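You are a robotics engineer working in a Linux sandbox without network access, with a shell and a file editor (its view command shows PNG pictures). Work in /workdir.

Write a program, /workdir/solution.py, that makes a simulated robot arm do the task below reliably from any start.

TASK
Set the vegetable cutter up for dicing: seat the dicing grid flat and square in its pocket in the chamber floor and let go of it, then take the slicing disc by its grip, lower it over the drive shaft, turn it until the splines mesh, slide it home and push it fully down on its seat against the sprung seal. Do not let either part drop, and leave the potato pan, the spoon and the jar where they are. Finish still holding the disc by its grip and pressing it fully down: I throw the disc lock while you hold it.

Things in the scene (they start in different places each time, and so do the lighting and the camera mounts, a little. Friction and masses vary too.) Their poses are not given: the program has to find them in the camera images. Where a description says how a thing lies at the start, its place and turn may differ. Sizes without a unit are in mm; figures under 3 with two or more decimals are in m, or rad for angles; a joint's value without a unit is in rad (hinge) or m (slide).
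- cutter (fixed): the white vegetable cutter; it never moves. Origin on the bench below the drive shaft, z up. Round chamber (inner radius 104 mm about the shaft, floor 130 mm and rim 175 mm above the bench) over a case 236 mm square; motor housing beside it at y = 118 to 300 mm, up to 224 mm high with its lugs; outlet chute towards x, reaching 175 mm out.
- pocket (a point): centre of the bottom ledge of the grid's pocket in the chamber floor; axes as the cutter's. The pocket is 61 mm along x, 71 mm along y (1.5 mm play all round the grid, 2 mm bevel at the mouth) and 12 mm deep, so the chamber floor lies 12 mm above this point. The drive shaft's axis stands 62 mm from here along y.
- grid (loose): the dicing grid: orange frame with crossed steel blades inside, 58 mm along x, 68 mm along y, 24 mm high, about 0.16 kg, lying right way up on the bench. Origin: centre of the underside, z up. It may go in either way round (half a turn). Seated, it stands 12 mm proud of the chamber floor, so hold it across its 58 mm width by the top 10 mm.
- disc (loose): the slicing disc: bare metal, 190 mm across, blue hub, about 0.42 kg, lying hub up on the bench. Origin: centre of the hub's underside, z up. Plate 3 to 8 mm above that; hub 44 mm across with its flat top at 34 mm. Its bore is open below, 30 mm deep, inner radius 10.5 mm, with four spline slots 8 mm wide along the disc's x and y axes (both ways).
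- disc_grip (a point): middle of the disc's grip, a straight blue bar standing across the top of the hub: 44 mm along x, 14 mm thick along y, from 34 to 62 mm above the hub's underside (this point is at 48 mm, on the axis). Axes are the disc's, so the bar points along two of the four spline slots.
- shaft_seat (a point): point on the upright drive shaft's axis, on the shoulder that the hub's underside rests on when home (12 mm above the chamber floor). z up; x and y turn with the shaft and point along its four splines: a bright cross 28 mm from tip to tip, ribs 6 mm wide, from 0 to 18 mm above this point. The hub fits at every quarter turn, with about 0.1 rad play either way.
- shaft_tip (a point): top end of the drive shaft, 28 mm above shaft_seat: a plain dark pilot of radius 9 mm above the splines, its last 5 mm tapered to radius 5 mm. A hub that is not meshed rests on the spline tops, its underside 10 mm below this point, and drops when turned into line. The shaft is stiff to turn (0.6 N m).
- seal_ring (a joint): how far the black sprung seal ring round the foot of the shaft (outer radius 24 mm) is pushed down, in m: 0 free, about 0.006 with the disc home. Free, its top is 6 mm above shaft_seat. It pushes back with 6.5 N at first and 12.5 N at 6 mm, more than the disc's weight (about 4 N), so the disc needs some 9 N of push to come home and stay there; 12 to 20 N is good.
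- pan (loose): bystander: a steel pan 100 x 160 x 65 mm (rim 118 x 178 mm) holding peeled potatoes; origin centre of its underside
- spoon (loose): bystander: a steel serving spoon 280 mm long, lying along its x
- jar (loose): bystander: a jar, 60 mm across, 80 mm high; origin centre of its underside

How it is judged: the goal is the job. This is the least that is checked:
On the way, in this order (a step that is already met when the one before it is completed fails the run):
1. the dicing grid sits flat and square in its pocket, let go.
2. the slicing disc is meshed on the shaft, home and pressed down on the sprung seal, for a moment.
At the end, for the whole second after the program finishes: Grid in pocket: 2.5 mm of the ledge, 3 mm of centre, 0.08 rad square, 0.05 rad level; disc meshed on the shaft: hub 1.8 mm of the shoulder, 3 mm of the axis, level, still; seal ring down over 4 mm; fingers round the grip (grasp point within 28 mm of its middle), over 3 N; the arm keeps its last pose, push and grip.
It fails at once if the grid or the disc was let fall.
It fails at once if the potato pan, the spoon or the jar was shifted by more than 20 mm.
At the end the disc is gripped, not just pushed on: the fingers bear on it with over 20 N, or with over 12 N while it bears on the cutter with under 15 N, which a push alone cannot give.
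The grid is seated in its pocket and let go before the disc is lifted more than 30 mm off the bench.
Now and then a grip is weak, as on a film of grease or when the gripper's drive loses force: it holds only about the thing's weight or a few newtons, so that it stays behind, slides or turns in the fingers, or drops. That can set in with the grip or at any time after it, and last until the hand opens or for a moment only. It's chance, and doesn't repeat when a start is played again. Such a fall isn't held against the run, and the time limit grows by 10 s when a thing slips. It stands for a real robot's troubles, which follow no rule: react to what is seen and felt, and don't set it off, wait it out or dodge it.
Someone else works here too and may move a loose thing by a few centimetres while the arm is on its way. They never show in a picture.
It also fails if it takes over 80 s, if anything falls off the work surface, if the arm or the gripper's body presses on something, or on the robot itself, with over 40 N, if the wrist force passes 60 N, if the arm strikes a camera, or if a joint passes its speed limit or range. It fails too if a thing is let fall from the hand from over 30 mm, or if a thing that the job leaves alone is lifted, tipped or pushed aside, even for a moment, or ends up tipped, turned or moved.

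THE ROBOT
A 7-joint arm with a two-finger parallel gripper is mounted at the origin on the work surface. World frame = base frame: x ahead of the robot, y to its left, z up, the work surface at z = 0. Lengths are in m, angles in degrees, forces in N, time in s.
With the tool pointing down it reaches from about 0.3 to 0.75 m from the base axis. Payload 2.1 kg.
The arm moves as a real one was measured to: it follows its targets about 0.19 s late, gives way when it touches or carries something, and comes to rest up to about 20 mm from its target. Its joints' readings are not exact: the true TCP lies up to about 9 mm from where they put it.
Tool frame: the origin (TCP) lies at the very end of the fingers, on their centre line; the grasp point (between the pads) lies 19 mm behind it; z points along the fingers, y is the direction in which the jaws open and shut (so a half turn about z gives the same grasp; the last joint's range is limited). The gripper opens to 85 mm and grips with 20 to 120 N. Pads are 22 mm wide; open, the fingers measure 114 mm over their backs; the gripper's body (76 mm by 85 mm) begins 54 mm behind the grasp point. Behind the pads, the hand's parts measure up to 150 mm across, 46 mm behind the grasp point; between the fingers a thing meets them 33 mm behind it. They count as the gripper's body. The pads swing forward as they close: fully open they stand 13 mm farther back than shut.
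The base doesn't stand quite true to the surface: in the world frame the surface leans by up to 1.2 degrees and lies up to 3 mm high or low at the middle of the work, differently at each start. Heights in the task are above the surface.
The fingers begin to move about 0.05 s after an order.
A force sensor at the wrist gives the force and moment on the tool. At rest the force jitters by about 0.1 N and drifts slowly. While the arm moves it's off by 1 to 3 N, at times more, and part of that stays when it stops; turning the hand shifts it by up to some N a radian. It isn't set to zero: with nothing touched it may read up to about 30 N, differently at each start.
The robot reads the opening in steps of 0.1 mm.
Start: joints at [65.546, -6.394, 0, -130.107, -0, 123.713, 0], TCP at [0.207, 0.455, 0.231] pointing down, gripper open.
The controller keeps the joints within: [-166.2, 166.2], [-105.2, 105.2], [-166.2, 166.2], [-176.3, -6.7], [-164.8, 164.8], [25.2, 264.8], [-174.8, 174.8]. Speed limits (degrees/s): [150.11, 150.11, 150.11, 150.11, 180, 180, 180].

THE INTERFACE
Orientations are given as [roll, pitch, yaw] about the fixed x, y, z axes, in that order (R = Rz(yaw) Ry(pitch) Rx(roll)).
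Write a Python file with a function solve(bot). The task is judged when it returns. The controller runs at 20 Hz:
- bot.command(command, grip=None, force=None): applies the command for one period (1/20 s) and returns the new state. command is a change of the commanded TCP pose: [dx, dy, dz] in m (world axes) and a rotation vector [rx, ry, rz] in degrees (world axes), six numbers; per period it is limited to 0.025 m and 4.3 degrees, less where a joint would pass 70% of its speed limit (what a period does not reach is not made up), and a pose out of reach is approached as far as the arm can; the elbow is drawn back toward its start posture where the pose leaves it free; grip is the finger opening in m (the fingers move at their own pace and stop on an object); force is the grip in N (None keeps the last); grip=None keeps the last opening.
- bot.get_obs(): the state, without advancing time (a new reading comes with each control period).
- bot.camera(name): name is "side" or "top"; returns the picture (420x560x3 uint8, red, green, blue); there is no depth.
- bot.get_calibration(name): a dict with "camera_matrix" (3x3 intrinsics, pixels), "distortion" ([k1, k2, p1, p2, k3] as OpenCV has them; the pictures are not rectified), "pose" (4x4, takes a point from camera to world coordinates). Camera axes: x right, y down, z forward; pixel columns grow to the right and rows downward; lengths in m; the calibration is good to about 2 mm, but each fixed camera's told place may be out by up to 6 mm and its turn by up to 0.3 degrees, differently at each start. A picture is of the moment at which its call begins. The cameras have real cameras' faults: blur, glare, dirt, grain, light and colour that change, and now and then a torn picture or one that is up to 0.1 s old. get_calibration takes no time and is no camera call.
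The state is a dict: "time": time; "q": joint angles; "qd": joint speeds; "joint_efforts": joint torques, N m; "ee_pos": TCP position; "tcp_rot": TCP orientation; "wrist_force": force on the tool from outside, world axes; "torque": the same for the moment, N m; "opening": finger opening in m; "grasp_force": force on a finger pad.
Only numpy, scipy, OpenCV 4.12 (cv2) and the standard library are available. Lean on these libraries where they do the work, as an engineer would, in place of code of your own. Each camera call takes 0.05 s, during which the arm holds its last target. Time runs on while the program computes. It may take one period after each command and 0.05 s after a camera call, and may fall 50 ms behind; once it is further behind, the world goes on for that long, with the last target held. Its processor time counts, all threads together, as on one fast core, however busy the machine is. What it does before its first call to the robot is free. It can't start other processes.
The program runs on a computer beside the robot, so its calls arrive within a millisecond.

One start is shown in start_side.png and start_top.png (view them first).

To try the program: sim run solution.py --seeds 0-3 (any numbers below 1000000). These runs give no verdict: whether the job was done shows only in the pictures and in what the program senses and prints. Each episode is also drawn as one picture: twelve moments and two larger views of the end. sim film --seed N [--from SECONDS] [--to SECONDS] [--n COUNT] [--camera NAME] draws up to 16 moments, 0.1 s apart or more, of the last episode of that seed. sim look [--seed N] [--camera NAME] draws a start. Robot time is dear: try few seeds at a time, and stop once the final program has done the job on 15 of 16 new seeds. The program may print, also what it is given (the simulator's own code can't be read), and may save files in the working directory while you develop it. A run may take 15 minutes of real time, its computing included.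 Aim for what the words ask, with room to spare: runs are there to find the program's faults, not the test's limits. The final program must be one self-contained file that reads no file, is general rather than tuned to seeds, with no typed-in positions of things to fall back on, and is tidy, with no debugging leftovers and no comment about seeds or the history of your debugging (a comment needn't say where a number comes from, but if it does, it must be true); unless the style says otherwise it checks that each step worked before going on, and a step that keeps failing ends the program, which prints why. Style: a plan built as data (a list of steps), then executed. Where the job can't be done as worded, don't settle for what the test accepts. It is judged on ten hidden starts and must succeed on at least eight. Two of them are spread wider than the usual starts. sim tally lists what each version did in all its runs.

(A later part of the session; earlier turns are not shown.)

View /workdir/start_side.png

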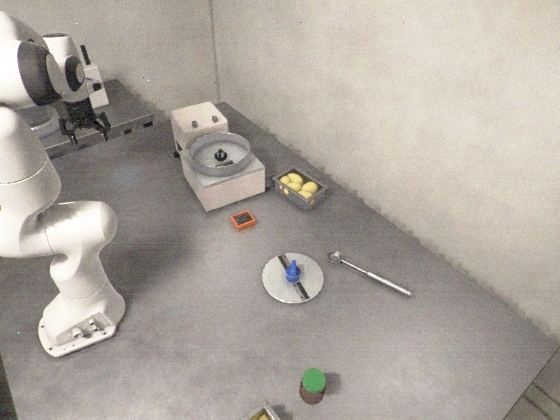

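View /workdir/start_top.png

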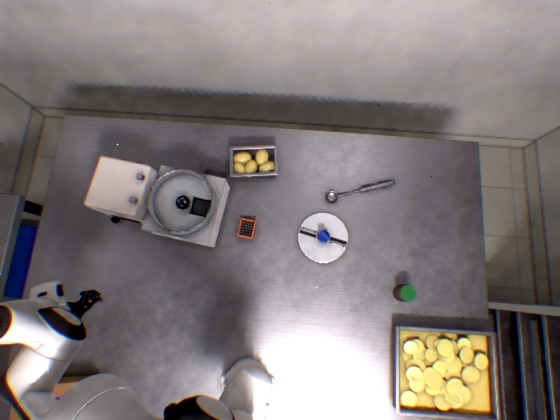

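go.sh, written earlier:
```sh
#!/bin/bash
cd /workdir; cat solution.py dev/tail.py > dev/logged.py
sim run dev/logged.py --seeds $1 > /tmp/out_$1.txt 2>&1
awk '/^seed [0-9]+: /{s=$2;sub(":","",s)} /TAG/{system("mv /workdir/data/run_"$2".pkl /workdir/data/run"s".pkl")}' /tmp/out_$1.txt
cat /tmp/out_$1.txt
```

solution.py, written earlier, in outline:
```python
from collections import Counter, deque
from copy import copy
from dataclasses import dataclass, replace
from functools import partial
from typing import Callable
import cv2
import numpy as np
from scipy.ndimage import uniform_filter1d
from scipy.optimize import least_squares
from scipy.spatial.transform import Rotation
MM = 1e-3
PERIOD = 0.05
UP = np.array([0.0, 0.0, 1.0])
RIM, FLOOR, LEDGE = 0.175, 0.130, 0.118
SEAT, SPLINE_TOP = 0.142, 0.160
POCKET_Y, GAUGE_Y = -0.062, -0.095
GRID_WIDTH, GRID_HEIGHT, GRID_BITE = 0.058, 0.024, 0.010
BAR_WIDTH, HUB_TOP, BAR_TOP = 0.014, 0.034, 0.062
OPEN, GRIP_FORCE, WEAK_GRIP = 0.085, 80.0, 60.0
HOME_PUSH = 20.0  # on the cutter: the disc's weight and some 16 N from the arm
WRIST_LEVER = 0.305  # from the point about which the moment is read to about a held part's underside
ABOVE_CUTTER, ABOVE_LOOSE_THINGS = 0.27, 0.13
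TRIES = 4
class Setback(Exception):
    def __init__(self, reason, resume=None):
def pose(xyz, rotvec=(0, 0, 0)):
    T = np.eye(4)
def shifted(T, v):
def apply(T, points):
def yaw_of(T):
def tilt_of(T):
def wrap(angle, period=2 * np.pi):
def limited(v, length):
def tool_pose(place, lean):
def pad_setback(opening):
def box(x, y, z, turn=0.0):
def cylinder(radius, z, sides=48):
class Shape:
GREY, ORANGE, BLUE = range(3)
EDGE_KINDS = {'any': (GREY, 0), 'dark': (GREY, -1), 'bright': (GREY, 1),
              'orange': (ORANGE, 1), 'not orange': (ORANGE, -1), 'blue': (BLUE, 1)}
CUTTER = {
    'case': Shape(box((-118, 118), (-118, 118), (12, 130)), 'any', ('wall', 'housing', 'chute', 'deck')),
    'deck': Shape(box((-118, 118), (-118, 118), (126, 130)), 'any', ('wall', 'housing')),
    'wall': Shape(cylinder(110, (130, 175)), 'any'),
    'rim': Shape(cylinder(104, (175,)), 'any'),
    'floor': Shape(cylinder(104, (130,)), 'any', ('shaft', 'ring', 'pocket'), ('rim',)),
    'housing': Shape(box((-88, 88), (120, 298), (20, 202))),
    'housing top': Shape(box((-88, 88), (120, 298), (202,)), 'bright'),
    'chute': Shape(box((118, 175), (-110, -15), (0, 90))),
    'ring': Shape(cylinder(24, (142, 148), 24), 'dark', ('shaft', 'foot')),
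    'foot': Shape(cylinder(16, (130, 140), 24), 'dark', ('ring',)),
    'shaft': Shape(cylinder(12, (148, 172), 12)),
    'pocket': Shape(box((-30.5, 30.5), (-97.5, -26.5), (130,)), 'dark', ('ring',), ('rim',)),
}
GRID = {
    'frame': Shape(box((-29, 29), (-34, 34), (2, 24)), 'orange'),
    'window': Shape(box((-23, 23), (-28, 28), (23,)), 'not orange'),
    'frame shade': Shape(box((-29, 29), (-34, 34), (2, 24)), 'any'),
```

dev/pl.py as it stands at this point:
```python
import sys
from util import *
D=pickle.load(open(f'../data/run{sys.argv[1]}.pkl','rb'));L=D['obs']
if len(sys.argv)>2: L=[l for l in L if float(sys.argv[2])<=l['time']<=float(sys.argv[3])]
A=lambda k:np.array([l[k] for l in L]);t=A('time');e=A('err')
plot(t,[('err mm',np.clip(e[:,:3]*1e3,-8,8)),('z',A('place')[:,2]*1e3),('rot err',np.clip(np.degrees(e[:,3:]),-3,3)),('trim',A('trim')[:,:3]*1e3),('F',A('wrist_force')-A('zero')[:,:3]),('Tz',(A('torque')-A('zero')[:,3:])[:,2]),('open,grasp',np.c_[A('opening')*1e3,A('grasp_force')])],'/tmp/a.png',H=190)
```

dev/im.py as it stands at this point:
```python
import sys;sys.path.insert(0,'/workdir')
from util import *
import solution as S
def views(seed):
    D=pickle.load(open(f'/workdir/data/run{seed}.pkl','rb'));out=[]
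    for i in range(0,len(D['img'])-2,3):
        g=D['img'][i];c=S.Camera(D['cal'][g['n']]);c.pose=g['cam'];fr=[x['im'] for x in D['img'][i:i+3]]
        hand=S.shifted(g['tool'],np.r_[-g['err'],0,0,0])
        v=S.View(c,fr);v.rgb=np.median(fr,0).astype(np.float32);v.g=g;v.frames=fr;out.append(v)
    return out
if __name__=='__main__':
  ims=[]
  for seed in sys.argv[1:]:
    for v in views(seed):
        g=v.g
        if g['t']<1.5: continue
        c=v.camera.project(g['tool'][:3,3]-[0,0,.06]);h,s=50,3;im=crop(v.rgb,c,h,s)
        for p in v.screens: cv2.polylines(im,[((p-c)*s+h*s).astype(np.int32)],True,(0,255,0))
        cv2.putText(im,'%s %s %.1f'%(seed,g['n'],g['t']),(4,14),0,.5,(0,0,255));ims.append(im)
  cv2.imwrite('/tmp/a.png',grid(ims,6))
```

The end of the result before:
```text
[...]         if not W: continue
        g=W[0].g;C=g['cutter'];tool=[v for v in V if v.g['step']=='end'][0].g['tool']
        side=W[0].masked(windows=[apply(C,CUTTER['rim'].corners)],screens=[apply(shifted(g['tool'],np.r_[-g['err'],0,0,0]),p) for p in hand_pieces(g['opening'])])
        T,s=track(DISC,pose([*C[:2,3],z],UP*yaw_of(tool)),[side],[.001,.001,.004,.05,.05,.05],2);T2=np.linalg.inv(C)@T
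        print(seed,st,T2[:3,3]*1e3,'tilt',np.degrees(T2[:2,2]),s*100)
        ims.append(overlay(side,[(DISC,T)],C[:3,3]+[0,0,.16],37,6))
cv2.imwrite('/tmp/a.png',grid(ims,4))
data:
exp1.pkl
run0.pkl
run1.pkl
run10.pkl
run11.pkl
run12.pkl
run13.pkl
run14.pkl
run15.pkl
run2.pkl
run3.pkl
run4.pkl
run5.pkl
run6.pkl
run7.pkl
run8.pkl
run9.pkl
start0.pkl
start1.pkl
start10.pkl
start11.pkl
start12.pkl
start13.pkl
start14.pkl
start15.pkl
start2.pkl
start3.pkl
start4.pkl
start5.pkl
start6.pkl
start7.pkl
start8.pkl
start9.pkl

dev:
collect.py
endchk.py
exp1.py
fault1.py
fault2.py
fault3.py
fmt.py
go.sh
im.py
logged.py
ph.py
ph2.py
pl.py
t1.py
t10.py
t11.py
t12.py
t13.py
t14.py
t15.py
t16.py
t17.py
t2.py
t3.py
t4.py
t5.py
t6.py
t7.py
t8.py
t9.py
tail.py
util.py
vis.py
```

```bash
cd /workdir && cat > dev/fault4.py <<'E'
TRIES = 1
E
dev/go.sh 104 dev/fault4.py; cat dev/util.py; sim run --help 2>&1 | head -20
```

```text
seed 104: ran (62.0 s, 1.65 s of it while the program computed)
 peaks : {'wrist_N': 17.42, 'joint_speed': 0.32}
 0.0 s  survey the bench # F0 | sup 0.48 0.52/0.35 0.51/0.30 0.51/0.30 0.27/0.23 0.71/0.50 0.71/0.50 0.50/0.26
 1.2 s  hover over the grid
 the grid lies 6 mm from where it was # F3 | sup 0.48 0.47 0.47 0.28 0.48 0.44 0.44 0.25 | err [-1.6 -8.1  0. ] rise 0.0
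 9.5 s  grip the grid # F15 | err [ -6.3 -11.1  10. ] rise 0.0 | off [ -6.3 -11.1  18.9] at [  69.8 -628.1    0. ] yaw -3
 16.7 s  carry the grid
 21.1 s  gauge the grid # F5 | sup 0.27 0.27 | last [-12.9 -99.9 175. ] lean [2.  1.5] | off [ 7.1 -8.4 17. ] at [ -12.9 -100.2  175. ] yaw 77
 23.4 s  seat the grid # F15 | off [ 7.1 -8.4 17. ] at [  2.7 -66.1 119.2] yaw 77
 32.5 s  release the grid # F9 | sup 0.36 | last [  0.9 -62.4 115. ] lean [0.4 0. ] | err [-3.5 -6.4  5.5] rise 5.5
 35.6 s  hover over the disc # F3 | sup 0.42 0.61 0.61 0.35 | err [  0.6 -13.7   5.5] rise 5.5
 38.1 s  grip the disc # F4 | err [  0.6 -13.7   5.5] rise 5.5 | off [  0.6 -13.7  40.4] at [  22.7 -266.4    0.4] yaw 3
 43.7 s  carry the disc
 47.4 s  gauge the disc # F0 | sup 0.62 0.62 | last [  2.4  -9.2 198.8] lean [-0.4 -0.8] | off [ 2.6 -6.2 40.4] at [  2.6  -9.  198.8] yaw -13
 47.6 s  lower the disc # F6 | off [ 2.6 -6.2 40.4] at [ -0.    0.2 159.3] yaw -13
 49.9 s  mesh the disc # F12 | off [ 2.6 -6.2 40.4] at [  4.2  -8.3 155.5] yaw 67
 53.7 s  press the disc home # F21 | off [ 2.6 -6.2 40.4] at [  4.7  -8.4 141.2] yaw 67 | force [-2.  -0.8 20.3] cop [0.3 1.6] grip 81 tilt [ 0.2 -0.9]
 The grid is seated and the disc is held home: throw the lock.
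 END drift [0. 0. 0.] F [-2.2 -0.9 20.5] grip 81
seed 104 drawn, picture: /workdir/pics/film_53_104.png
1 run

import pickle,cv2,numpy as np
def load(i): return pickle.load(open(f'/workdir/data/start{i}.pkl','rb'))
def proj(cal,P):
    T=np.linalg.inv(np.array(cal['pose']));p=P@T[:3,:3].T+T[:3,3]
    x=p[...,0]/p[...,2];y=p[...,1]/p[...,2];k1,k2,p1,p2,k3=cal['distortion'];r=x*x+y*y
    f=1+r*(k1+r*(k2+r*k3));K=cal['camera_matrix']
    return np.stack([K[0][0]*(x*f+2*p1*x*y+p2*(r+2*x*x))+K[0][2],K[1][1]*(y*f+p1*(r+2*y*y)+2*p2*x*y)+K[1][2]],-1)
def back(cal,uv,z):
    n=cv2.undistortPoints(np.array(uv,float).reshape(1,1,2),np.array(cal['camera_matrix']),np.array(cal['distortion'])).ravel()
    T=np.array(cal['pose']);d=T[:3,:3]@[*n,1];return T[:3,3]+d*(z-T[2,3])/d[2]
def mean(d,n): return np.mean(d[n],0).astype(np.float32)
def grid(ims,c):
    ims=list(ims)
    while len(ims)%c: ims.append(ims[0]*0)
    return np.vstack([np.hstack(ims[r:r+c]) for r in range(0,len(ims),c)])
def crop(im,uv,h,s):
    M=np.array([[s,0,h*s-uv[0]*s],[0,s,h*s-uv[1]*s]],float)
    return np.clip(cv2.warpAffine(im,M,(2*h*s,2*h*s),flags=cv2.INTER_CUBIC),0,255).astype(np.uint8)[:,:,::-1].copy()
COL=[(0,0,220),(0,150,0),(220,0,0),(0,0,0),(200,0,200),(0,160,200)]
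def plot(t,panels,path,W=1700,H=230,marks=()):
    out=[]
    for name,Y in panels:
        Y=np.array(Y,float).reshape(len(t),-1);im=np.full((H,W,3),255,np.uint8)
        lo,hi=np.nanmin(Y),np.nanmax(Y);hi+=1e-6
        fx=lambda x:60+(x-t[0])/(t[-1]-t[0])*(W-70);fy=lambda y:H-15-(y-lo)/(hi-lo)*(H-30)
        st=10**np.floor(np.log10((hi-lo)/2));st*=1 if (hi-lo)/st<9 else 2
        for y in np.arange(np.ceil(lo/st)*st,hi,st):
            cv2.line(im,(60,int(fy(y))),(W,int(fy(y))),(220,220,220));cv2.putText(im,'%g'%round(y,4),(2,int(fy(y))+4),0,.4,(0,0,0))
        for x in np.arange(np.ceil(t[0]),t[-1]):
            cv2.line(im,(int(fx(x)),0),(int(fx(x)),H),(230,230,230));cv2.putText(im,'%d'%x,(int(fx(x)),H-2),0,.35,(0,0,0))
        for k in range(Y.shape[1]): cv2.polylines(im,[(np.c_[fx(np.array(t)),fy(Y[:,k])]*16).astype(np.int32)],False,COL[k%6],1,cv2.LINE_AA,4)
        cv2.putText(im,name,(70,14),0,.5,(0,0,0));out.append(im)
    cv2.imwrite(path,np.vstack(out))
def overlay(view,items,centre,h,s):
    c=view.camera.project(np.array(centre));im=crop(view.rgb,c,h,s)
    from solution import apply
    for model,T in items:
        p,n,k=view.outline(model,T)
        for uv in view.camera.project(apply(T,p)):
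            cv2.circle(im,tuple(np.round(((uv-c)*s+h*s)*16).astype(int)),14,(0,255,0),-1,cv2.LINE_AA,4)
    return im
usage: sim run [-h] [--seeds SEEDS] [--film] program

positional arguments:
  program

options:
  -h, --help     show this help message and exit
  --seeds SEEDS
  --film
```

```bash
cd /workdir/dev && cat > g1.py <<'E'
from im import *
from solution import *
np.set_printoptions(precision=1,suppress=True,linewidth=170)
ims=[]
for seed in sys.argv[1:]:
    for v in views(seed):
        g=v.g
        if g.get('step')!='gauge the grid': continue
        tool=g['tool'];yaw=yaw_of(tool)
        guess=pose([*(tool[:2,3]-g['offset'][:2]),RIM],UP*(yaw-np.pi/2))
        eye=apply(np.linalg.inv(guess),v.camera.pose[:3,3])
        model=held_grid(np.sign(eye[0]))
        seen,s=track(model,guess,[v],[.02,.02,0,0,0,0]);lean,_=refine(model,seen,[v],[0.005, 0.005, 0, 0.1, 0.1, 0])
        per=[]
        for k in GRID:
            m={n:(sh if n==k else replace(sh,edge=None)) for n,sh in model.items()}
            p,n,pl,w=v.match(m,seen,1.5,0);miss=(v.camera.project(apply(seen,p))*n).sum(1)-pl
            per.append('%s %.2f'%(k,(w*np.exp(-(miss/.7)**2)).mean()))
        print(seed,'sup %.2f'%s[0],'tilt %.1f'%np.degrees(tilt_of(lean)),'d',(seen-guess)[:2,3]*1e3,'az %.0f'%np.degrees(np.arctan2(abs(eye[0]),abs(eye[1]))),per)
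        ims+= [overlay(v,[],seen[:3,3]+[0,0,.015],22,7),overlay(v,[(model,seen)],seen[:3,3]+[0,0,.015],22,7)]
        break
cv2.imwrite('/tmp/a.png',grid(ims,6))
E
python3 g1.py 104 5 6 7 8 9 10 11 13
```

View /tmp/a.png

```text
104 sup 0.27 tilt 2.5 d [-13.4  -2.8] az 18 ['frame 0.48', 'window 0.29', 'frame shade 0.15', 'window shade 0.11']
5 sup 0.48 tilt 3.9 d [-6.2  2.2] az 20 ['frame 0.66', 'window 0.27', 'frame shade 0.35', 'window shade 0.64']
6 sup 0.43 tilt 1.5 d [-3.5  7.6] az 25 ['frame 0.52', 'window 0.27', 'frame shade 0.42', 'window shade 0.47']
7 sup 0.43 tilt 1.9 d [-6.7  1.9] az 18 ['frame 0.55', 'window 0.34', 'frame shade 0.24', 'window shade 0.65']
8 sup 0.48 tilt 2.1 d [-6.1  8. ] az 34 ['frame 0.73', 'window 0.29', 'frame shade 0.25', 'window shade 0.61']
9 sup 0.47 tilt 3.3 d [-8.3 -5.1] az 39 ['frame 0.66', 'window 0.35', 'frame shade 0.41', 'window shade 0.40']
10 sup 0.46 tilt 0.7 d [-4.6 -6.4] az 50 ['frame 0.68', 'window 0.29', 'frame shade 0.52', 'window shade 0.18']
11 sup 0.40 tilt 1.6 d [-7.7 -0.5] az 13 ['frame 0.61', 'window 0.08', 'frame shade 0.24', 'window shade 0.65']
13 sup 0.43 tilt 3.5 d [-7.9  8.7] az 24 ['frame 0.54', 'window 0.29', 'frame shade 0.23', 'window shade 0.67']
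```

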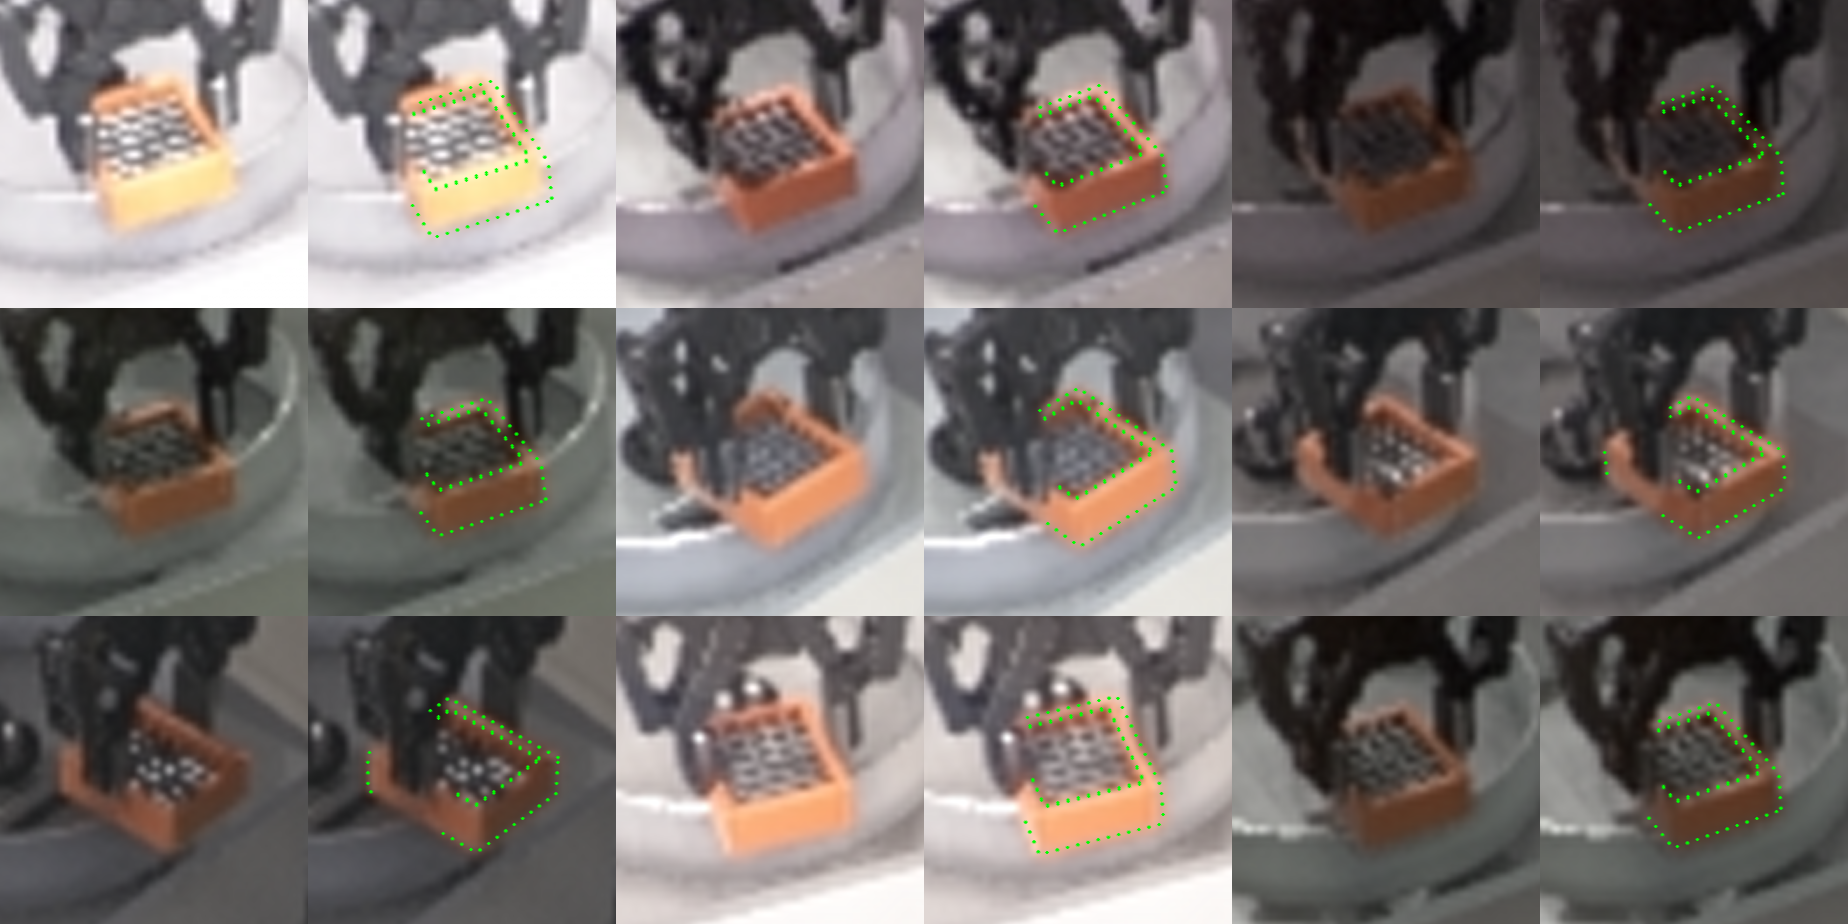

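```bash
cd /workdir/dev && cat > g2.py <<'E'
from im import *
from solution import *
import solution as S
np.set_printoptions(precision=1,suppress=True,linewidth=170)
S.EDGE_KINDS.update({'warm':(BLUE,-1),'not warm':(BLUE,1)})
def variants(side):
    m=held_grid(side)
    w={**m,'frame':replace(m['frame'],edge='warm'),'window':replace(m['window'],edge='not warm')}
    both={**m,'f2':w['frame'],'w2':w['window']}
    plus={**m,'f2':w['frame']}
    return {'now':m,'warm':w,'both':both,'plus':plus}
ims=[]
for seed in sys.argv[1:]:
    D=pickle.load(open(f'/workdir/data/run{seed}.pkl','rb'))
    for v in views(seed):
        g=v.g
        if g.get('step')!='gauge the grid': continue
        tool=g['tool'];yaw=yaw_of(tool)
        rel=[o for o in D['obs'] if o.get('step')=='release the grid']
        truth=None
        if rel: truth=rel[0]['place'][:2]-apply(g['cutter'],[0,POCKET_Y,LEDGE])[:2]
        guess=pose([*(tool[:2,3]-g['offset'][:2]),RIM],UP*(yaw-np.pi/2))
        eye=apply(np.linalg.inv(guess),v.camera.pose[:3,3]);out=[]
        for n,model in variants(np.sign(eye[0])).items():
            seen,s=track(model,guess,[v],[.02,.02,0,0,0,0]);lean,_=refine(model,seen,[v],[0.005, 0.005, 0, 0.1, 0.1, 0])
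            off=tool[:2,3]-seen[:2,3]
            e=g['cutter'][:2,:2].T@(off-truth)*1e3 if truth is not None else off*np.nan
            out.append('%s %.2f t%.1f %s'%(n,s[0],np.degrees(tilt_of(lean)),e))
            if seed=='104': ims.append(overlay(v,[(model,seen)],seen[:3,3]+[0,0,.015],22,7))
        print(seed,' | '.join(out));break
for v in views('104'):
    ims.append(cv2.resize(v.rgb[:,70:490,::-1].astype(np.uint8),(308,308)))
cv2.imwrite('/tmp/a.png',grid(ims,6))
E
python3 g2.py 104 1 2 3 4 5 6 7 8 9 10 11 12 13 14 15
```

View /tmp/a.png

```text
104 now 0.27 t2.5 [-2.7  4.1] | warm 0.35 t3.2 [-2.5 -5.8] | both 0.30 t6.9 [-2.1  2.4] | plus 0.31 t7.1 [-2.5 -0. ]
5 now 0.48 t3.9 [ 1.4 -2.4] | warm 0.50 t3.8 [ 1.4 -2.4] | both 0.50 t4.5 [ 1.3 -2.9] | plus 0.52 t2.6 [ 1.  -2.3]
6 now 0.43 t1.5 [0.1 0.2] | warm 0.44 t1.5 [0.3 0.1] | both 0.43 t1.9 [0.1 0.1] | plus 0.47 t2.5 [0.1 0.3]
7 now 0.43 t1.9 [ 1.1 -2.7] | warm 0.44 t2.0 [ 1.2 -2.4] | both 0.46 t1.8 [ 0.9 -2.6] | plus 0.46 t2.9 [ 0.7 -2.6]
8 now 0.48 t2.1 [-0.5 -2.5] | warm 0.50 t2.1 [-0.4 -2.6] | both 0.52 t2.1 [-0.9 -2.9] | plus 0.55 t2.7 [-0.6 -2.5]
9 now 0.47 t3.3 [0.2 0.7] | warm 0.46 t3.9 [0.2 1.1] | both 0.50 t3.9 [-0.2  0.9] | plus 0.52 t3.8 [-0.2  1. ]
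10 now 0.46 t0.7 [-0.7  1.7] | warm 0.48 t0.5 [-0.8  1.7] | both 0.50 t1.0 [-1.   1.6] | plus 0.53 t1.3 [-1.   1.7]
11 now 0.40 t1.6 [-2.  -0.3] | warm 0.45 t1.1 [-1.9 -1. ] | both 0.42 t2.3 [-2.3 -1.4] | plus 0.47 t3.7 [-2.1 -0.4]
12 now 0.44 t1.3 [nan nan] | warm 0.46 t1.5 [nan nan] | both 0.49 t2.4 [nan nan] | plus 0.51 t2.7 [nan nan]
13 now 0.43 t3.5 [0.9 2.6] | warm 0.44 t3.0 [0.8 2.4] | both 0.43 t3.4 [0.7 2.3] | plus 0.46 t1.7 [0.6 2.6]
14 now 0.48 t1.2 [-4.3 -1.6] | warm 0.49 t1.3 [-4.3 -1.5] | both 0.50 t1.5 [-4.7 -1.7] | plus 0.52 t2.4 [-4.5 -1.5]
15 now 0.43 t0.9 [nan nan] | warm 0.45 t1.0 [nan nan] | both 0.47 t0.6 [nan nan] | plus 0.49 t2.4 [nan nan]
```

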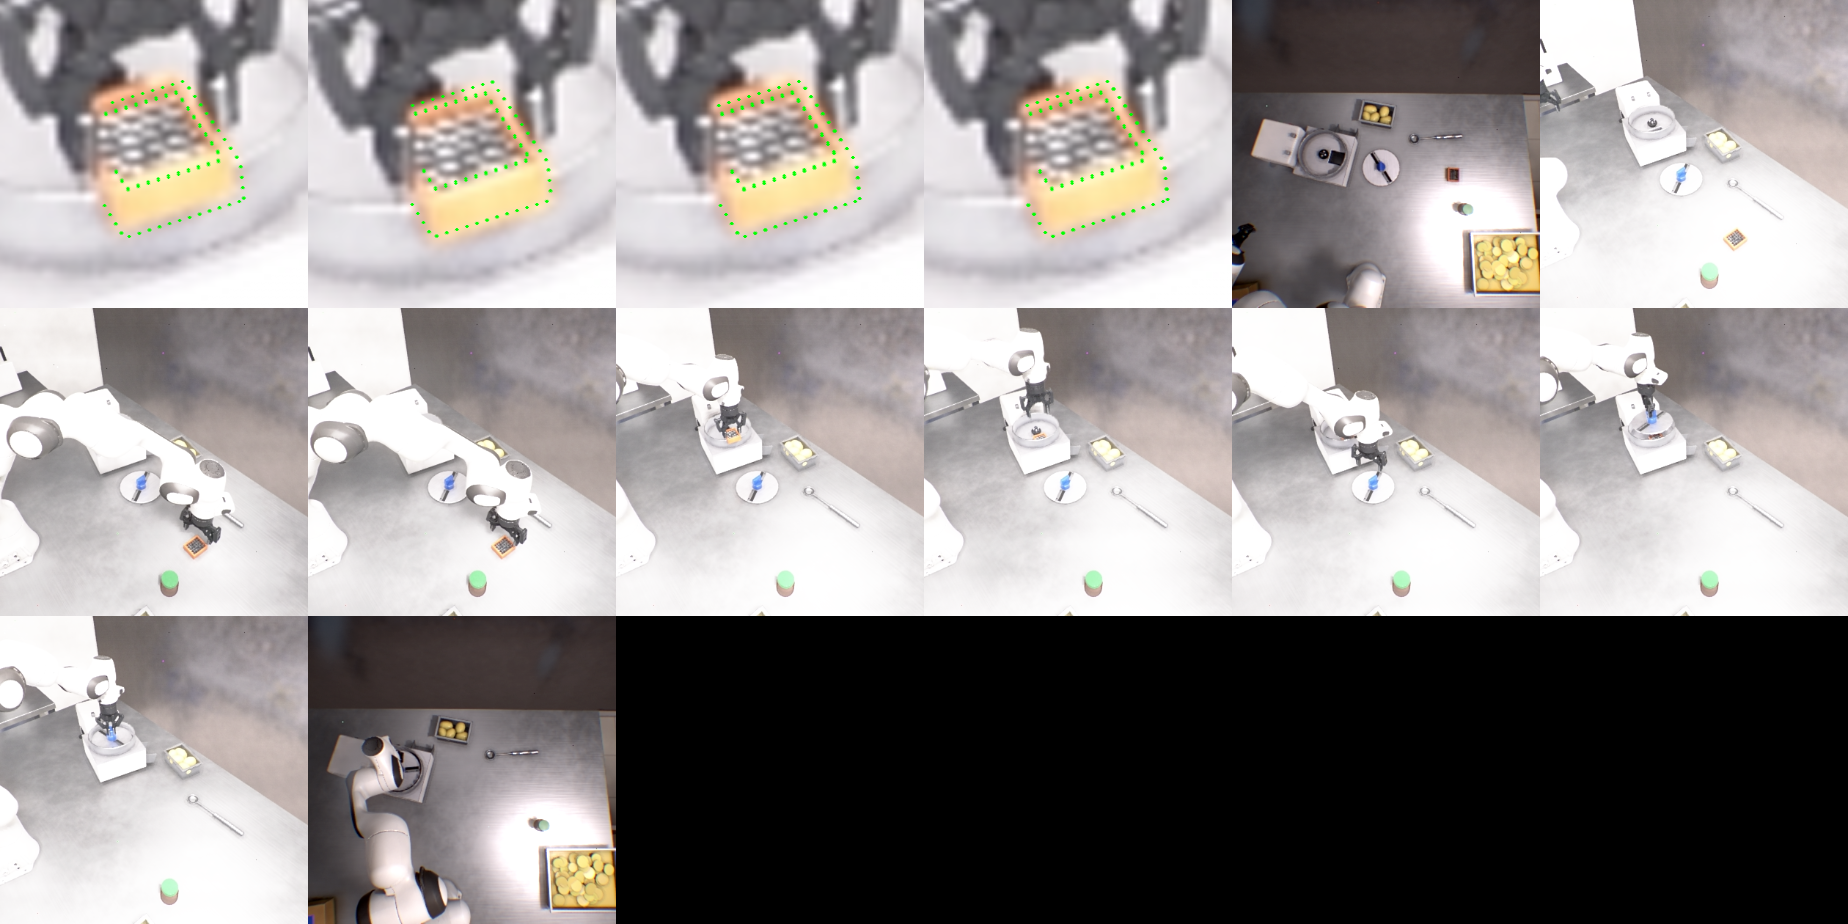

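```bash
cd /workdir/dev && cat > g3.py <<'E'
from im import *
from solution import *
import solution as S
np.set_printoptions(precision=1,suppress=True,linewidth=170)
S.EDGE_KINDS.update({'warm':(BLUE,-1),'not warm':(BLUE,1)})
rng=np.random.default_rng(0)
def expose(v,target):
    if target is None: return v
    fr=np.array(v.frames,np.float32);m=np.median(fr[0][150:400,150:450])
    k=target/m
    fr=fr*k+(rng.normal(0,2,fr.shape) if k<1 else 0)
    w=View(v.camera,list(np.clip(fr,0,255).astype(np.uint8)));w.rgb=np.clip(np.median(fr,0),0,255);w.g=v.g;return w
def variants(side):
    m=held_grid(side)
    fw=replace(m['frame'],edge='warm');ww=replace(m['window'],edge='not warm')
    drop=lambda d,*k:{a:b for a,b in d.items() if a not in k}
    return {'now':m,'warm':{**m,'frame':fw,'window':ww},'B':{**m,'frame':fw},'C':drop({**m,'frame':fw},'window'),
      'D':{**m,'f2':fw},'E':drop({**m,'f2':fw},'window'),'F':drop({**m,'frame':fw},'window','window shade')}
if __name__=='__main__':
  R={}
  for seed in sys.argv[1:]:
    for v in views(seed):
        g=v.g
        if g.get('step')!='gauge the grid': continue
        tool=g['tool'];yaw=yaw_of(tool)
        guess=pose([*(tool[:2,3]-g['offset'][:2]),RIM],UP*(yaw-np.pi/2))
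        eye=apply(np.linalg.inv(guess),v.camera.pose[:3,3]);ref=None
        print(seed,'median',np.median(v.frames[0][150:400,150:450]))
        for tg in ((None,) if seed=='104' else (None,235,270,40)):
            w=expose(v,tg)
            for n,model in variants(np.sign(eye[0])).items():
                seen,s=track(model,guess,[w],[.02,.02,0,0,0,0]);lean,_=refine(model,seen,[w],[0.005, 0.005, 0, 0.1, 0.1, 0])
                if ref is None: ref=seen
                e=g['cutter'][:2,:2].T@(seen-ref)[:2,3]*1e3
                if seed=='104': print('   ',n,s*100,-e+[-2.7,4.1],np.degrees(tilt_of(lean)).round(1))
                else: R.setdefault((tg,n),[]).append([*e,s[0]*100,np.degrees(tilt_of(lean))])
        break
  for k,r in R.items():
    r=np.array(r);print(k,'mean',r[:,:2].mean(0),'max',np.abs(r[:,:2]).max(0),'sup min %.0f'%r[:,2].min(),'tilt max %.1f'%r[:,3].max())
E
python3 g3.py 104 5 6 7 8 9 10 11 12 13 14 15
```

```text
104 median 236.0
    now [26.9] [-2.7  4.1] 2.5
    warm [35.] [-2.5 -5.8] 3.2
    B [30.6] [-2.1 -2. ] 5.7
    C [38.] [-2.4 -2.7] 4.3
    D [30.5] [-2.5 -0.1] 7.1
    E [36.] [-2.5 -1.4] 5.8
    F [42.5] [-2.5 -2.2] 4.8
5 median 170.0
6 median 88.0
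7 median 157.0
8 median 189.0
9 median 132.0
10 median 103.0
11 median 221.0
12 median 150.0
13 median 101.0
14 median 140.0
15 median 157.0
(None, 'now') mean [0. 0.] max [0. 0.] sup min 40 tilt max 3.9
(None, 'warm') mean [-0.1  0.1] max [0.5 0.6] sup min 44 tilt max 3.9
(None, 'B') mean [-0.1  0.1] max [0.5 0.4] sup min 42 tilt max 4.2
(None, 'C') mean [-0.  -0.4] max [0.5 1. ] sup min 47 tilt max 3.9
(None, 'D') mean [ 0.2 -0.1] max [0.4 0.4] sup min 46 tilt max 3.8
(None, 'E') mean [ 0.2 -0.5] max [0.5 1. ] sup min 50 tilt max 4.0
(None, 'F') mean [ 0.3 -0.7] max [1.  2.2] sup min 41 tilt max 4.4
(235, 'now') mean [-1.2 -1.7] max [3.5 3.1] sup min 33 tilt max 6.9
(235, 'warm') mean [-0.9 -1.1] max [3.2 2.9] sup min 38 tilt max 6.7
(235, 'B') mean [-0.9 -1.3] max [3.6 2.9] sup min 38 tilt max 6.4
(235, 'C') mean [-0.6 -1.2] max [2.5 2.1] sup min 45 tilt max 3.0
(235, 'D') mean [-0.8 -1.6] max [3.4 2.9] sup min 40 tilt max 6.8
(235, 'E') mean [-0.6 -1.5] max [3.5 2.5] sup min 46 tilt max 4.7
(235, 'F') mean [-0.2 -1.8] max [1.7 3. ] sup min 42 tilt max 5.7
(270, 'now') mean [-1.9 -3.1] max [7.  7.9] sup min 31 tilt max 8.3
(270, 'warm') mean [-1.8 -2.2] max [5.6 5.3] sup min 28 tilt max 7.7
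(270, 'B') mean [-2.  -2.7] max [5.6 6.3] sup min 31 tilt max 8.6
(270, 'C') mean [-1.2 -2. ] max [5.3 3.5] sup min 35 tilt max 6.1
(270, 'D') mean [-1.4 -2.7] max [6.  6.8] sup min 33 tilt max 9.0
(270, 'E') mean [-1.1 -3.2] max [5.9 5.9] sup min 36 tilt max 9.1
(270, 'F') mean [-1.4 -2.7] max [5.6 5.5] sup min 32 tilt max 8.7
(40, 'now') mean [-0.5  0.1] max [1.3 1.2] sup min 18 tilt max 3.9
(40, 'warm') mean [-0.2 -0.1] max [1.2 0.9] sup min 21 tilt max 3.9
(40, 'B') mean [-0.2 -0. ] max [0.8 0.7] sup min 20 tilt max 3.5
(40, 'C') mean [-0.1 -0.2] max [1.6 0.9] sup min 22 tilt max 4.0
(40, 'D') mean [0. 0.] max [1.3 1. ] sup min 19 tilt max 4.1
(40, 'E') mean [ 0.1 -0.1] max [1.5 0.8] sup min 21 tilt max 4.7
(40, 'F') mean [ 0.2 -0.8] max [1.9 6. ] sup min 15 tilt max 4.2
```

```bash
cd /workdir/dev && cat > g4.py <<'E'
from g3 import *
import os
G0=dict(S.GRID);fw=replace(G0['frame'],edge='warm');ww=replace(G0['window'],edge='not warm')
drop=lambda d,*k:{a:b for a,b in d.items() if a not in k}
VAR={'now':G0,'warm':{**G0,'frame':fw,'window':ww},'C':drop({**G0,'frame':fw},'window')}
R={}
def rec(key,*vals): R.setdefault(key,[]).append(vals)
for seed in sys.argv[1:]:
    V=views(seed);D=pickle.load(open(f'/workdir/data/run{seed}.pkl','rb'))
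    print(seed,[int(np.median(v.frames[0][150:400,150:450])) for v in V[:3]],end='; ')
    ref={}
    for tg in (None,235,265,55):
      if seed=='104' and tg: continue
      top,side=[expose(v,tg) for v in V[:2]]
      for w in(top,side): w.camera=S.Camera(D['cal'][w.g['n']])
      C,s=fit_cutter(top,side);ref.setdefault('c',C)
      rec(('cutter',tg),np.linalg.norm((C-ref['c'])[:2,3])*1e3,abs(wrap(yaw_of(C)-yaw_of(ref['c'])))*100,*s*100)
      normal=C[:3,2];bench=pose(UP*(normal@C[:3,3])/normal[2],np.cross(UP,normal))
      for w in(top,side): w.camera.pose=np.linalg.inv(bench)@w.camera.pose
      T,s=fit_part(Part('disc',DISC,BLUE,.04,0,0,0),[top,side],0.);ref.setdefault('d',T)
      rec(('disc',tg),np.linalg.norm((T-ref['d'])[:2,3])*1e3,abs(wrap(yaw_of(T)-yaw_of(ref['d']),np.pi))*100,s.max()*100)
      for n,m in VAR.items():
        P=Part('grid',m,ORANGE,.018,0,0,0)
        T,s=fit_part(P,[top,side],0.);ref.setdefault('g',T)
        rec(('grid',tg,n),np.linalg.norm((T-ref['g'])[:2,3])*1e3,abs(wrap(yaw_of(T)-yaw_of(ref['g']),np.pi))*100,s.max()*100)
      done=set()
      for v in V[2:]:
        g=v.g;st=g.get('step')
        if st in done: continue
        done.add(st);w=expose(v,tg);hand=shifted(g['tool'],np.r_[-g['err'],0,0,0])
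        if st in('hover over the grid','hover over the disc'):
            H,s=track(OPEN_FINGERS,hand,[w],[.015,.015,0,0,0,0],reach=8);ref.setdefault(st,H)
            rec(('fingers',tg),np.linalg.norm((H-ref[st])[:2,3])*1e3,0,s[0]*100)
            m_=w.masked(screens=[apply(H,p) for p in hand_pieces(g['opening'])])
            for n,m in (VAR.items() if 'grid' in st else [('disc',DISC)]):
                P=Part('grid',m,ORANGE,.018,0,0,0) if 'grid' in st else Part('disc',DISC,BLUE,.04,0,0,0)
                near=g['grid' if 'grid' in st else 'disc']
                T,s=fit_part(P,[m_],near[2,3],near);ref.setdefault(st+'p',T)
                rec(('hover',tg,n),np.linalg.norm((T-ref[st+'p'])[:2,3])*1e3,abs(wrap(yaw_of(T)-yaw_of(ref[st+'p']),np.pi))*100,s[0]*100)
                if seed=='104': print('\n',n,(T-near)[:2,3]*1e3,s)
        if st=='release the grid':
            for n,m in VAR.items():
                T,s=track(m,g['cutter']@pose([0,POCKET_Y,LEDGE]),[w.masked(windows=[apply(g['cutter'],CUTTER['rim'].corners)])],[0.002, 0.002, 0.01, 0.05, 0.1, 0], reach=4)
                c=apply(np.linalg.inv(g['cutter'])@T,box((-29,29),(-34,34),(24,)));c=c[np.argsort(c[:,1])[2:]]
                rec(('release',tg,n),np.abs(c-[0,POCKET_Y+.034,LEDGE+GRID_HEIGHT])[:,1:].max()*1e3,0,s[0]*100)
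        if st=='gauge the disc':
            m_=w.masked(screens=[apply(hand,p) for p in hand_pieces(g['opening'])])
            T,s=track(HELD_DISC,pose(g['tool'][:3,3]-g['offset'],UP*yaw_of(g['tool'])),[m_],[0.02, 0.02, 0, 0.02, 0.02, 0.03]);ref.setdefault(st,T)
            L,_=refine(HELD_DISC,T,[m_],[0.005, 0.005, 0, 0.1, 0.1, 0.03])
            rec(('gdisc',tg),np.linalg.norm((T-ref[st])[:2,3])*1e3,abs(L[2,0])*100,s[0]*100)
print()
for k in sorted(R,key=lambda k:(k[0],str(k[1]))):
    r=np.array(R[k]);print(k,len(r),'err mean %.1f'%r[:,0].mean(),'top',np.sort(r[:,0])[-2:],'ang',np.sort(r[:,1])[-2:],'sup min',np.sort(r[:,2:],0)[:2].T.ravel())
E
time python3 g4.py 104 5 6 7 8 9 10 11 12 13 14 15
```

```text
104 [146, 246, 215]; 
 now [0.4 5.8] [0.5]

 warm [1.1 6.4] [0.5]

 C [0.9 6.2] [0.7]

 disc [-0.2  0.4] [0.6]
5 [153, 204, 176]; 6 [151, 94, 88]; 7 [128, 159, 140]; 8 [136, 198, 167]; 9 [215, 156, 132]; 10 [113, 111, 103]; 11 [255, 205, 164]; 12 [134, 146, 143]; 13 [115, 102, 97]; 14 [138, 144, 142]; 15 [136, 160, 154]; 
('cutter', 235) 11 err mean 2.4 top [3.4 5.9] ang [0.3 0.5] sup min [24.8 26.7 29.9 30. ]
('cutter', 265) 11 err mean 3.8 top [5.5 7.6] ang [0.5 1. ] sup min [20.3 21.6 23.1 24. ]
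('cutter', 55) 11 err mean 0.3 top [0.5 0.9] ang [0.1 0.1] sup min [21.4 32.1 29.2 31.9]
('cutter', None) 12 err mean 0.0 top [0. 0.] ang [0. 0.] sup min [28.3 38.6 34.8 35.2]
('disc', 235) 11 err mean 1.5 top [2.8 2.9] ang [0.6 0.9] sup min [45.  48.9]
('disc', 265) 11 err mean 2.6 top [3.8 3.9] ang [0.7 1. ] sup min [31.9 37.3]
('disc', 55) 11 err mean 0.3 top [0.5 0.6] ang [0.1 0.2] sup min [38.5 46.8]
('disc', None) 12 err mean 0.0 top [0. 0.] ang [0. 0.] sup min [50.6 55.3]
('fingers', 235) 20 err mean 0.7 top [1.9 4.3] ang [0. 0.] sup min [37.  43.2]
('fingers', 265) 20 err mean 1.2 top [3.2 5.7] ang [0. 0.] sup min [35.3 36.8]
('fingers', 55) 20 err mean 0.2 top [0.7 1.1] ang [0. 0.] sup min [28.  32.6]
('fingers', None) 22 err mean 0.0 top [0. 0.] ang [0. 0.] sup min [32.6 41.6]
('gdisc', 235) 8 err mean 0.4 top [0.5 1.1] ang [1.9 3.2] sup min [56.9 57.4]
('gdisc', 265) 8 err mean 0.5 top [0.9 1.5] ang [1.7 2.7] sup min [44.4 51.6]
('gdisc', 55) 8 err mean 0.2 top [0.3 0.4] ang [3.1 4. ] sup min [44.2 44.3]
('gdisc', None) 9 err mean 0.0 top [0. 0.] ang [2.9 3.8] sup min [53.7 55.3]
('grid', 235, 'now') 11 err mean 2.6 top [4.8 8.2] ang [2.2 3.4] sup min [40.7 41.1]
('grid', 235, 'warm') 11 err mean 1.9 top [3.1 4.7] ang [2.1 3.1] sup min [39.7 41.2]
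('grid', 235, 'C') 11 err mean 1.9 top [2.6 4.5] ang [1.4 3.6] sup min [44.3 47.4]
('grid', 265, 'now') 11 err mean 4.6 top [ 9.7 11.5] ang [  8.2 154.6] sup min [34.9 36.4]
('grid', 265, 'warm') 11 err mean 3.0 top [5.5 7. ] ang [5.6 6.2] sup min [35.7 37.2]
('grid', 265, 'C') 11 err mean 2.9 top [5.7 6.3] ang [2.2 6.6] sup min [39.7 44.2]
('grid', 55, 'now') 11 err mean 0.5 top [0.9 1.4] ang [1.7 2.1] sup min [32.2 35.4]
('grid', 55, 'warm') 11 err mean 0.4 top [0.8 0.8] ang [1.2 2.9] sup min [35.1 36.5]
('grid', 55, 'C') 11 err mean 0.4 top [0.7 0.8] ang [1.2 2.8] sup min [39.  40.5]
('grid', None, 'now') 12 err mean 0.0 top [0. 0.] ang [0. 0.] sup min [44.2 45.9]
('grid', None, 'warm') 12 err mean 0.6 top [0.5 3.9] ang [1.4 2. ] sup min [39.7 46. ]
('grid', None, 'C') 12 err mean 0.6 top [0.7 4.8] ang [1.  1.3] sup min [47.8 49.6]
('hover', 235, 'now') 11 err mean 4.1 top [7.5 8.6] ang [ 13.6 155.1] sup min [29.5 33.4]
('hover', 235, 'warm') 11 err mean 2.9 top [7.1 7.8] ang [4.1 7.4] sup min [32.7 35.5]
('hover', 235, 'C') 11 err mean 1.6 top [2.7 3.3] ang [5.1 8.9] sup min [31.3 37.5]
('hover', 235, 'disc') 9 err mean 0.4 top [0.5 2.2] ang [0.6 2.9] sup min [30.6 48.1]
('hover', 265, 'now') 11 err mean 7.1 top [ 9.5 11.8] ang [  8. 156.] sup min [28.1 33.6]
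('hover', 265, 'warm') 11 err mean 5.1 top [8.7 8.8] ang [4.4 4.8] sup min [33.6 34.3]
('hover', 265, 'C') 11 err mean 2.6 top [4.8 6.9] ang [  7.4 154.4] sup min [33.6 34.1]
('hover', 265, 'disc') 9 err mean 0.5 top [0.7 1.8] ang [0.5 2.6] sup min [23.3 35.4]
('hover', 55, 'now') 11 err mean 0.7 top [1.5 1.9] ang [2.6 4.9] sup min [27.  28.8]
('hover', 55, 'warm') 11 err mean 0.5 top [1.  1.5] ang [3.3 4. ] sup min [29.4 32.7]
('hover', 55, 'C') 11 err mean 0.7 top [1.1 1.8] ang [3.6 5.3] sup min [30.7 33. ]
('hover', 55, 'disc') 9 err mean 0.1 top [0.1 0.3] ang [0.1 0.3] sup min [41.8 47.9]
('hover', None, 'now') 12 err mean 0.0 top [0. 0.] ang [0. 0.] sup min [39.6 39.9]
('hover', None, 'warm') 12 err mean 0.3 top [0.8 0.9] ang [0.6 1.2] sup min [41.2 43.7]
('hover', None, 'C') 12 err mean 0.3 top [0.6 0.7] ang [1. 1.] sup min [42.3 44.2]
('hover', None, 'disc') 10 err mean 0.0 top [0. 0.] ang [0. 0.] sup min [52.4 53.9]
('release', 235, 'now') 9 err mean 6.2 top [8.2 8.5] ang [0. 0.] sup min [33.2 33.6]
('release', 235, 'warm') 9 err mean 5.3 top [7.6 7.8] ang [0. 0.] sup min [34.4 37.4]
('release', 235, 'C') 9 err mean 4.9 top [6.8 7.8] ang [0. 0.] sup min [32.6 35.1]
('release', 265, 'now') 9 err mean 6.5 top [8.6 9.6] ang [0. 0.] sup min [40.7 43.3]
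('release', 265, 'warm') 9 err mean 5.9 top [8.1 8.5] ang [0. 0.] sup min [39.4 41.8]
('release', 265, 'C') 9 err mean 5.3 top [7.9 8.8] ang [0. 0.] sup min [31.8 35. ]
('release', 55, 'now') 9 err mean 3.0 top [4.1 4.2] ang [0. 0.] sup min [25.7 27.3]
('release', 55, 'warm') 9 err mean 3.0 top [4.1 4.4] ang [0. 0.] sup min [27.7 29.2]
('release', 55, 'C') 9 err mean 2.8 top [4.  4.4] ang [0. 0.] sup min [35.8 38.3]
('release', None, 'now') 10 err mean 2.9 top [3.9 4.4] ang [0. 0.] sup min [35.6 36.2]
('release', None, 'warm') 10 err mean 3.3 top [4.6 5.3] ang [0. 0.] sup min [34.8 38.9]
('release', None, 'C') 10 err mean 3.2 top [4.8 5.2] ang [0. 0.] sup min [44.9 50.4]

real	8m11.603s
user	9m4.537s
sys	0m3.471s
```

```bash
cd /workdir/dev && cat > g5.py <<'E'
from g3 import *
cv2.setNumThreads(1)
G0=dict(S.GRID);fw=replace(G0['frame'],edge='warm')
m={k:v for k,v in {**G0,'frame':fw}.items() if k!='window'}
ims=[]
for seed in sys.argv[1:]:
    V=views(seed);done=set();out=[]
    hv=[v.g for v in V if v.g.get('step')=='hover over the grid']
    if len(hv)>1: out.append('turned %.0f'%np.degrees(wrap(yaw_of(hv[1]['grid'])-yaw_of(hv[0]['grid']),np.pi)))
    for v in V[2:]:
        g=v.g;st=g.get('step')
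        if st in done: continue
        done.add(st);hand=shifted(g['tool'],np.r_[-g['err'],0,0,0])
        if st=='release the grid':
          for tg in (None,235,265):
            w=expose(v,tg);w2=w.masked(windows=[apply(g['cutter'],CUTTER['rim'].corners)])
            T,s=track(m,g['cutter']@pose([0,POCKET_Y,LEDGE]),[w2],[0.002, 0.002, 0.01, 0.05, 0.1, 0], reach=4)
            c=apply(np.linalg.inv(g['cutter'])@T,box((-29,29),(-34,34),(24,)));c=c[np.argsort(c[:,1])[2:]]
            e=(c-[0,POCKET_Y+.034,LEDGE+GRID_HEIGHT])*1e3
            out.append('y%.1f z%s'%(e[:,1].mean(),e[:,2]))
            if tg!=265: ims.append(overlay(w2,[(m,T)],T[:3,3]+[0,0,.03],22,7))
        if st=='gauge the disc':
            m_=v.masked(screens=[apply(hand,p) for p in hand_pieces(g['opening'])])
            T,s=track(HELD_DISC,pose(g['tool'][:3,3]-g['offset'],UP*yaw_of(g['tool'])),[m_],[0.02, 0.02, 0, 0.02, 0.02, 0.03])
            L,_=refine(HELD_DISC,T,[m_],[0.005, 0.005, 0, 0.1, 0.1, 0.03])
            out.append('disc lean %s hand %s'%(L[2,:2]*100,g['tool'][2,:2]*100))
    print(seed,' | '.join(out))
cv2.imwrite('/tmp/a.png',grid(ims[:18],6))
E
OMP_NUM_THREADS=1 python3 g5.py 104 5 6 7 8 9 10 11 13 14
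```

View /tmp/a.png

```text
104 turned 1 | y0.3 z[0.4 5.2] | y0.2 z[1.1 5. ] | y-0.2 z[-3.5 -2.3] | disc lean [-0.7 -1.4] hand [0.4 0.2]
5 y0.3 z[4.2 3.3] | y0.6 z[-1.2  0.1] | y0.6 z[-3.2 -2.1] | disc lean [-1.1 -0.4] hand [0.6 0.7]
6 y0.2 z[2.6 2.4] | y0.9 z[2.8 1.8] | y1.2 z[3.3 1.4] | disc lean [-1.5  0.8] hand [0.2 0.1]
7 y0.1 z[3.7 3.4] | y0.1 z[4.1 3.3] | y0.1 z[4.3 3.2] | disc lean [-0.2 -0.4] hand [0. 0.]
8 turned -0 | y0.6 z[3.7 3.4] | y1.2 z[3.5 4.7] | y1.0 z[ 3.3 -1.7] | disc lean [-2.3  1.3] hand [-0.2 -0.3]
9 turned -0 | y-0.5 z[2.1 1.7] | y0.4 z[-6.8 -1.7] | y0.4 z[-7.9 -2.4] | disc lean [-3.8  1.3] hand [ 0.1 -0.2]
10 turned -14 | y-0.9 z[1.7 1.5] | y0.5 z[-7.8 -1.1] | y0.2 z[-8.8 -2.2] | disc lean [-0.1  1.5] hand [ 0.2 -0.1]
11 y-0.1 z[3.3 2.8] | y0.4 z[5.7 4.1] | y0.6 z[6.4 4.4]
13 turned -0 | y-0.1 z[ 0.5 -0.2] | y0.8 z[-6.3 -5.2] | y0.7 z[-7.9 -7.3] | disc lean [-2.9 -0.4] hand [0.5 0.5]
14 y-0.7 z[4.8 4.5] | y-0.6 z[4.9 4.6] | y0.1 z[ 2.5 -2.5] | disc lean [-1.3  1. ] hand [0.1 0.5]
```

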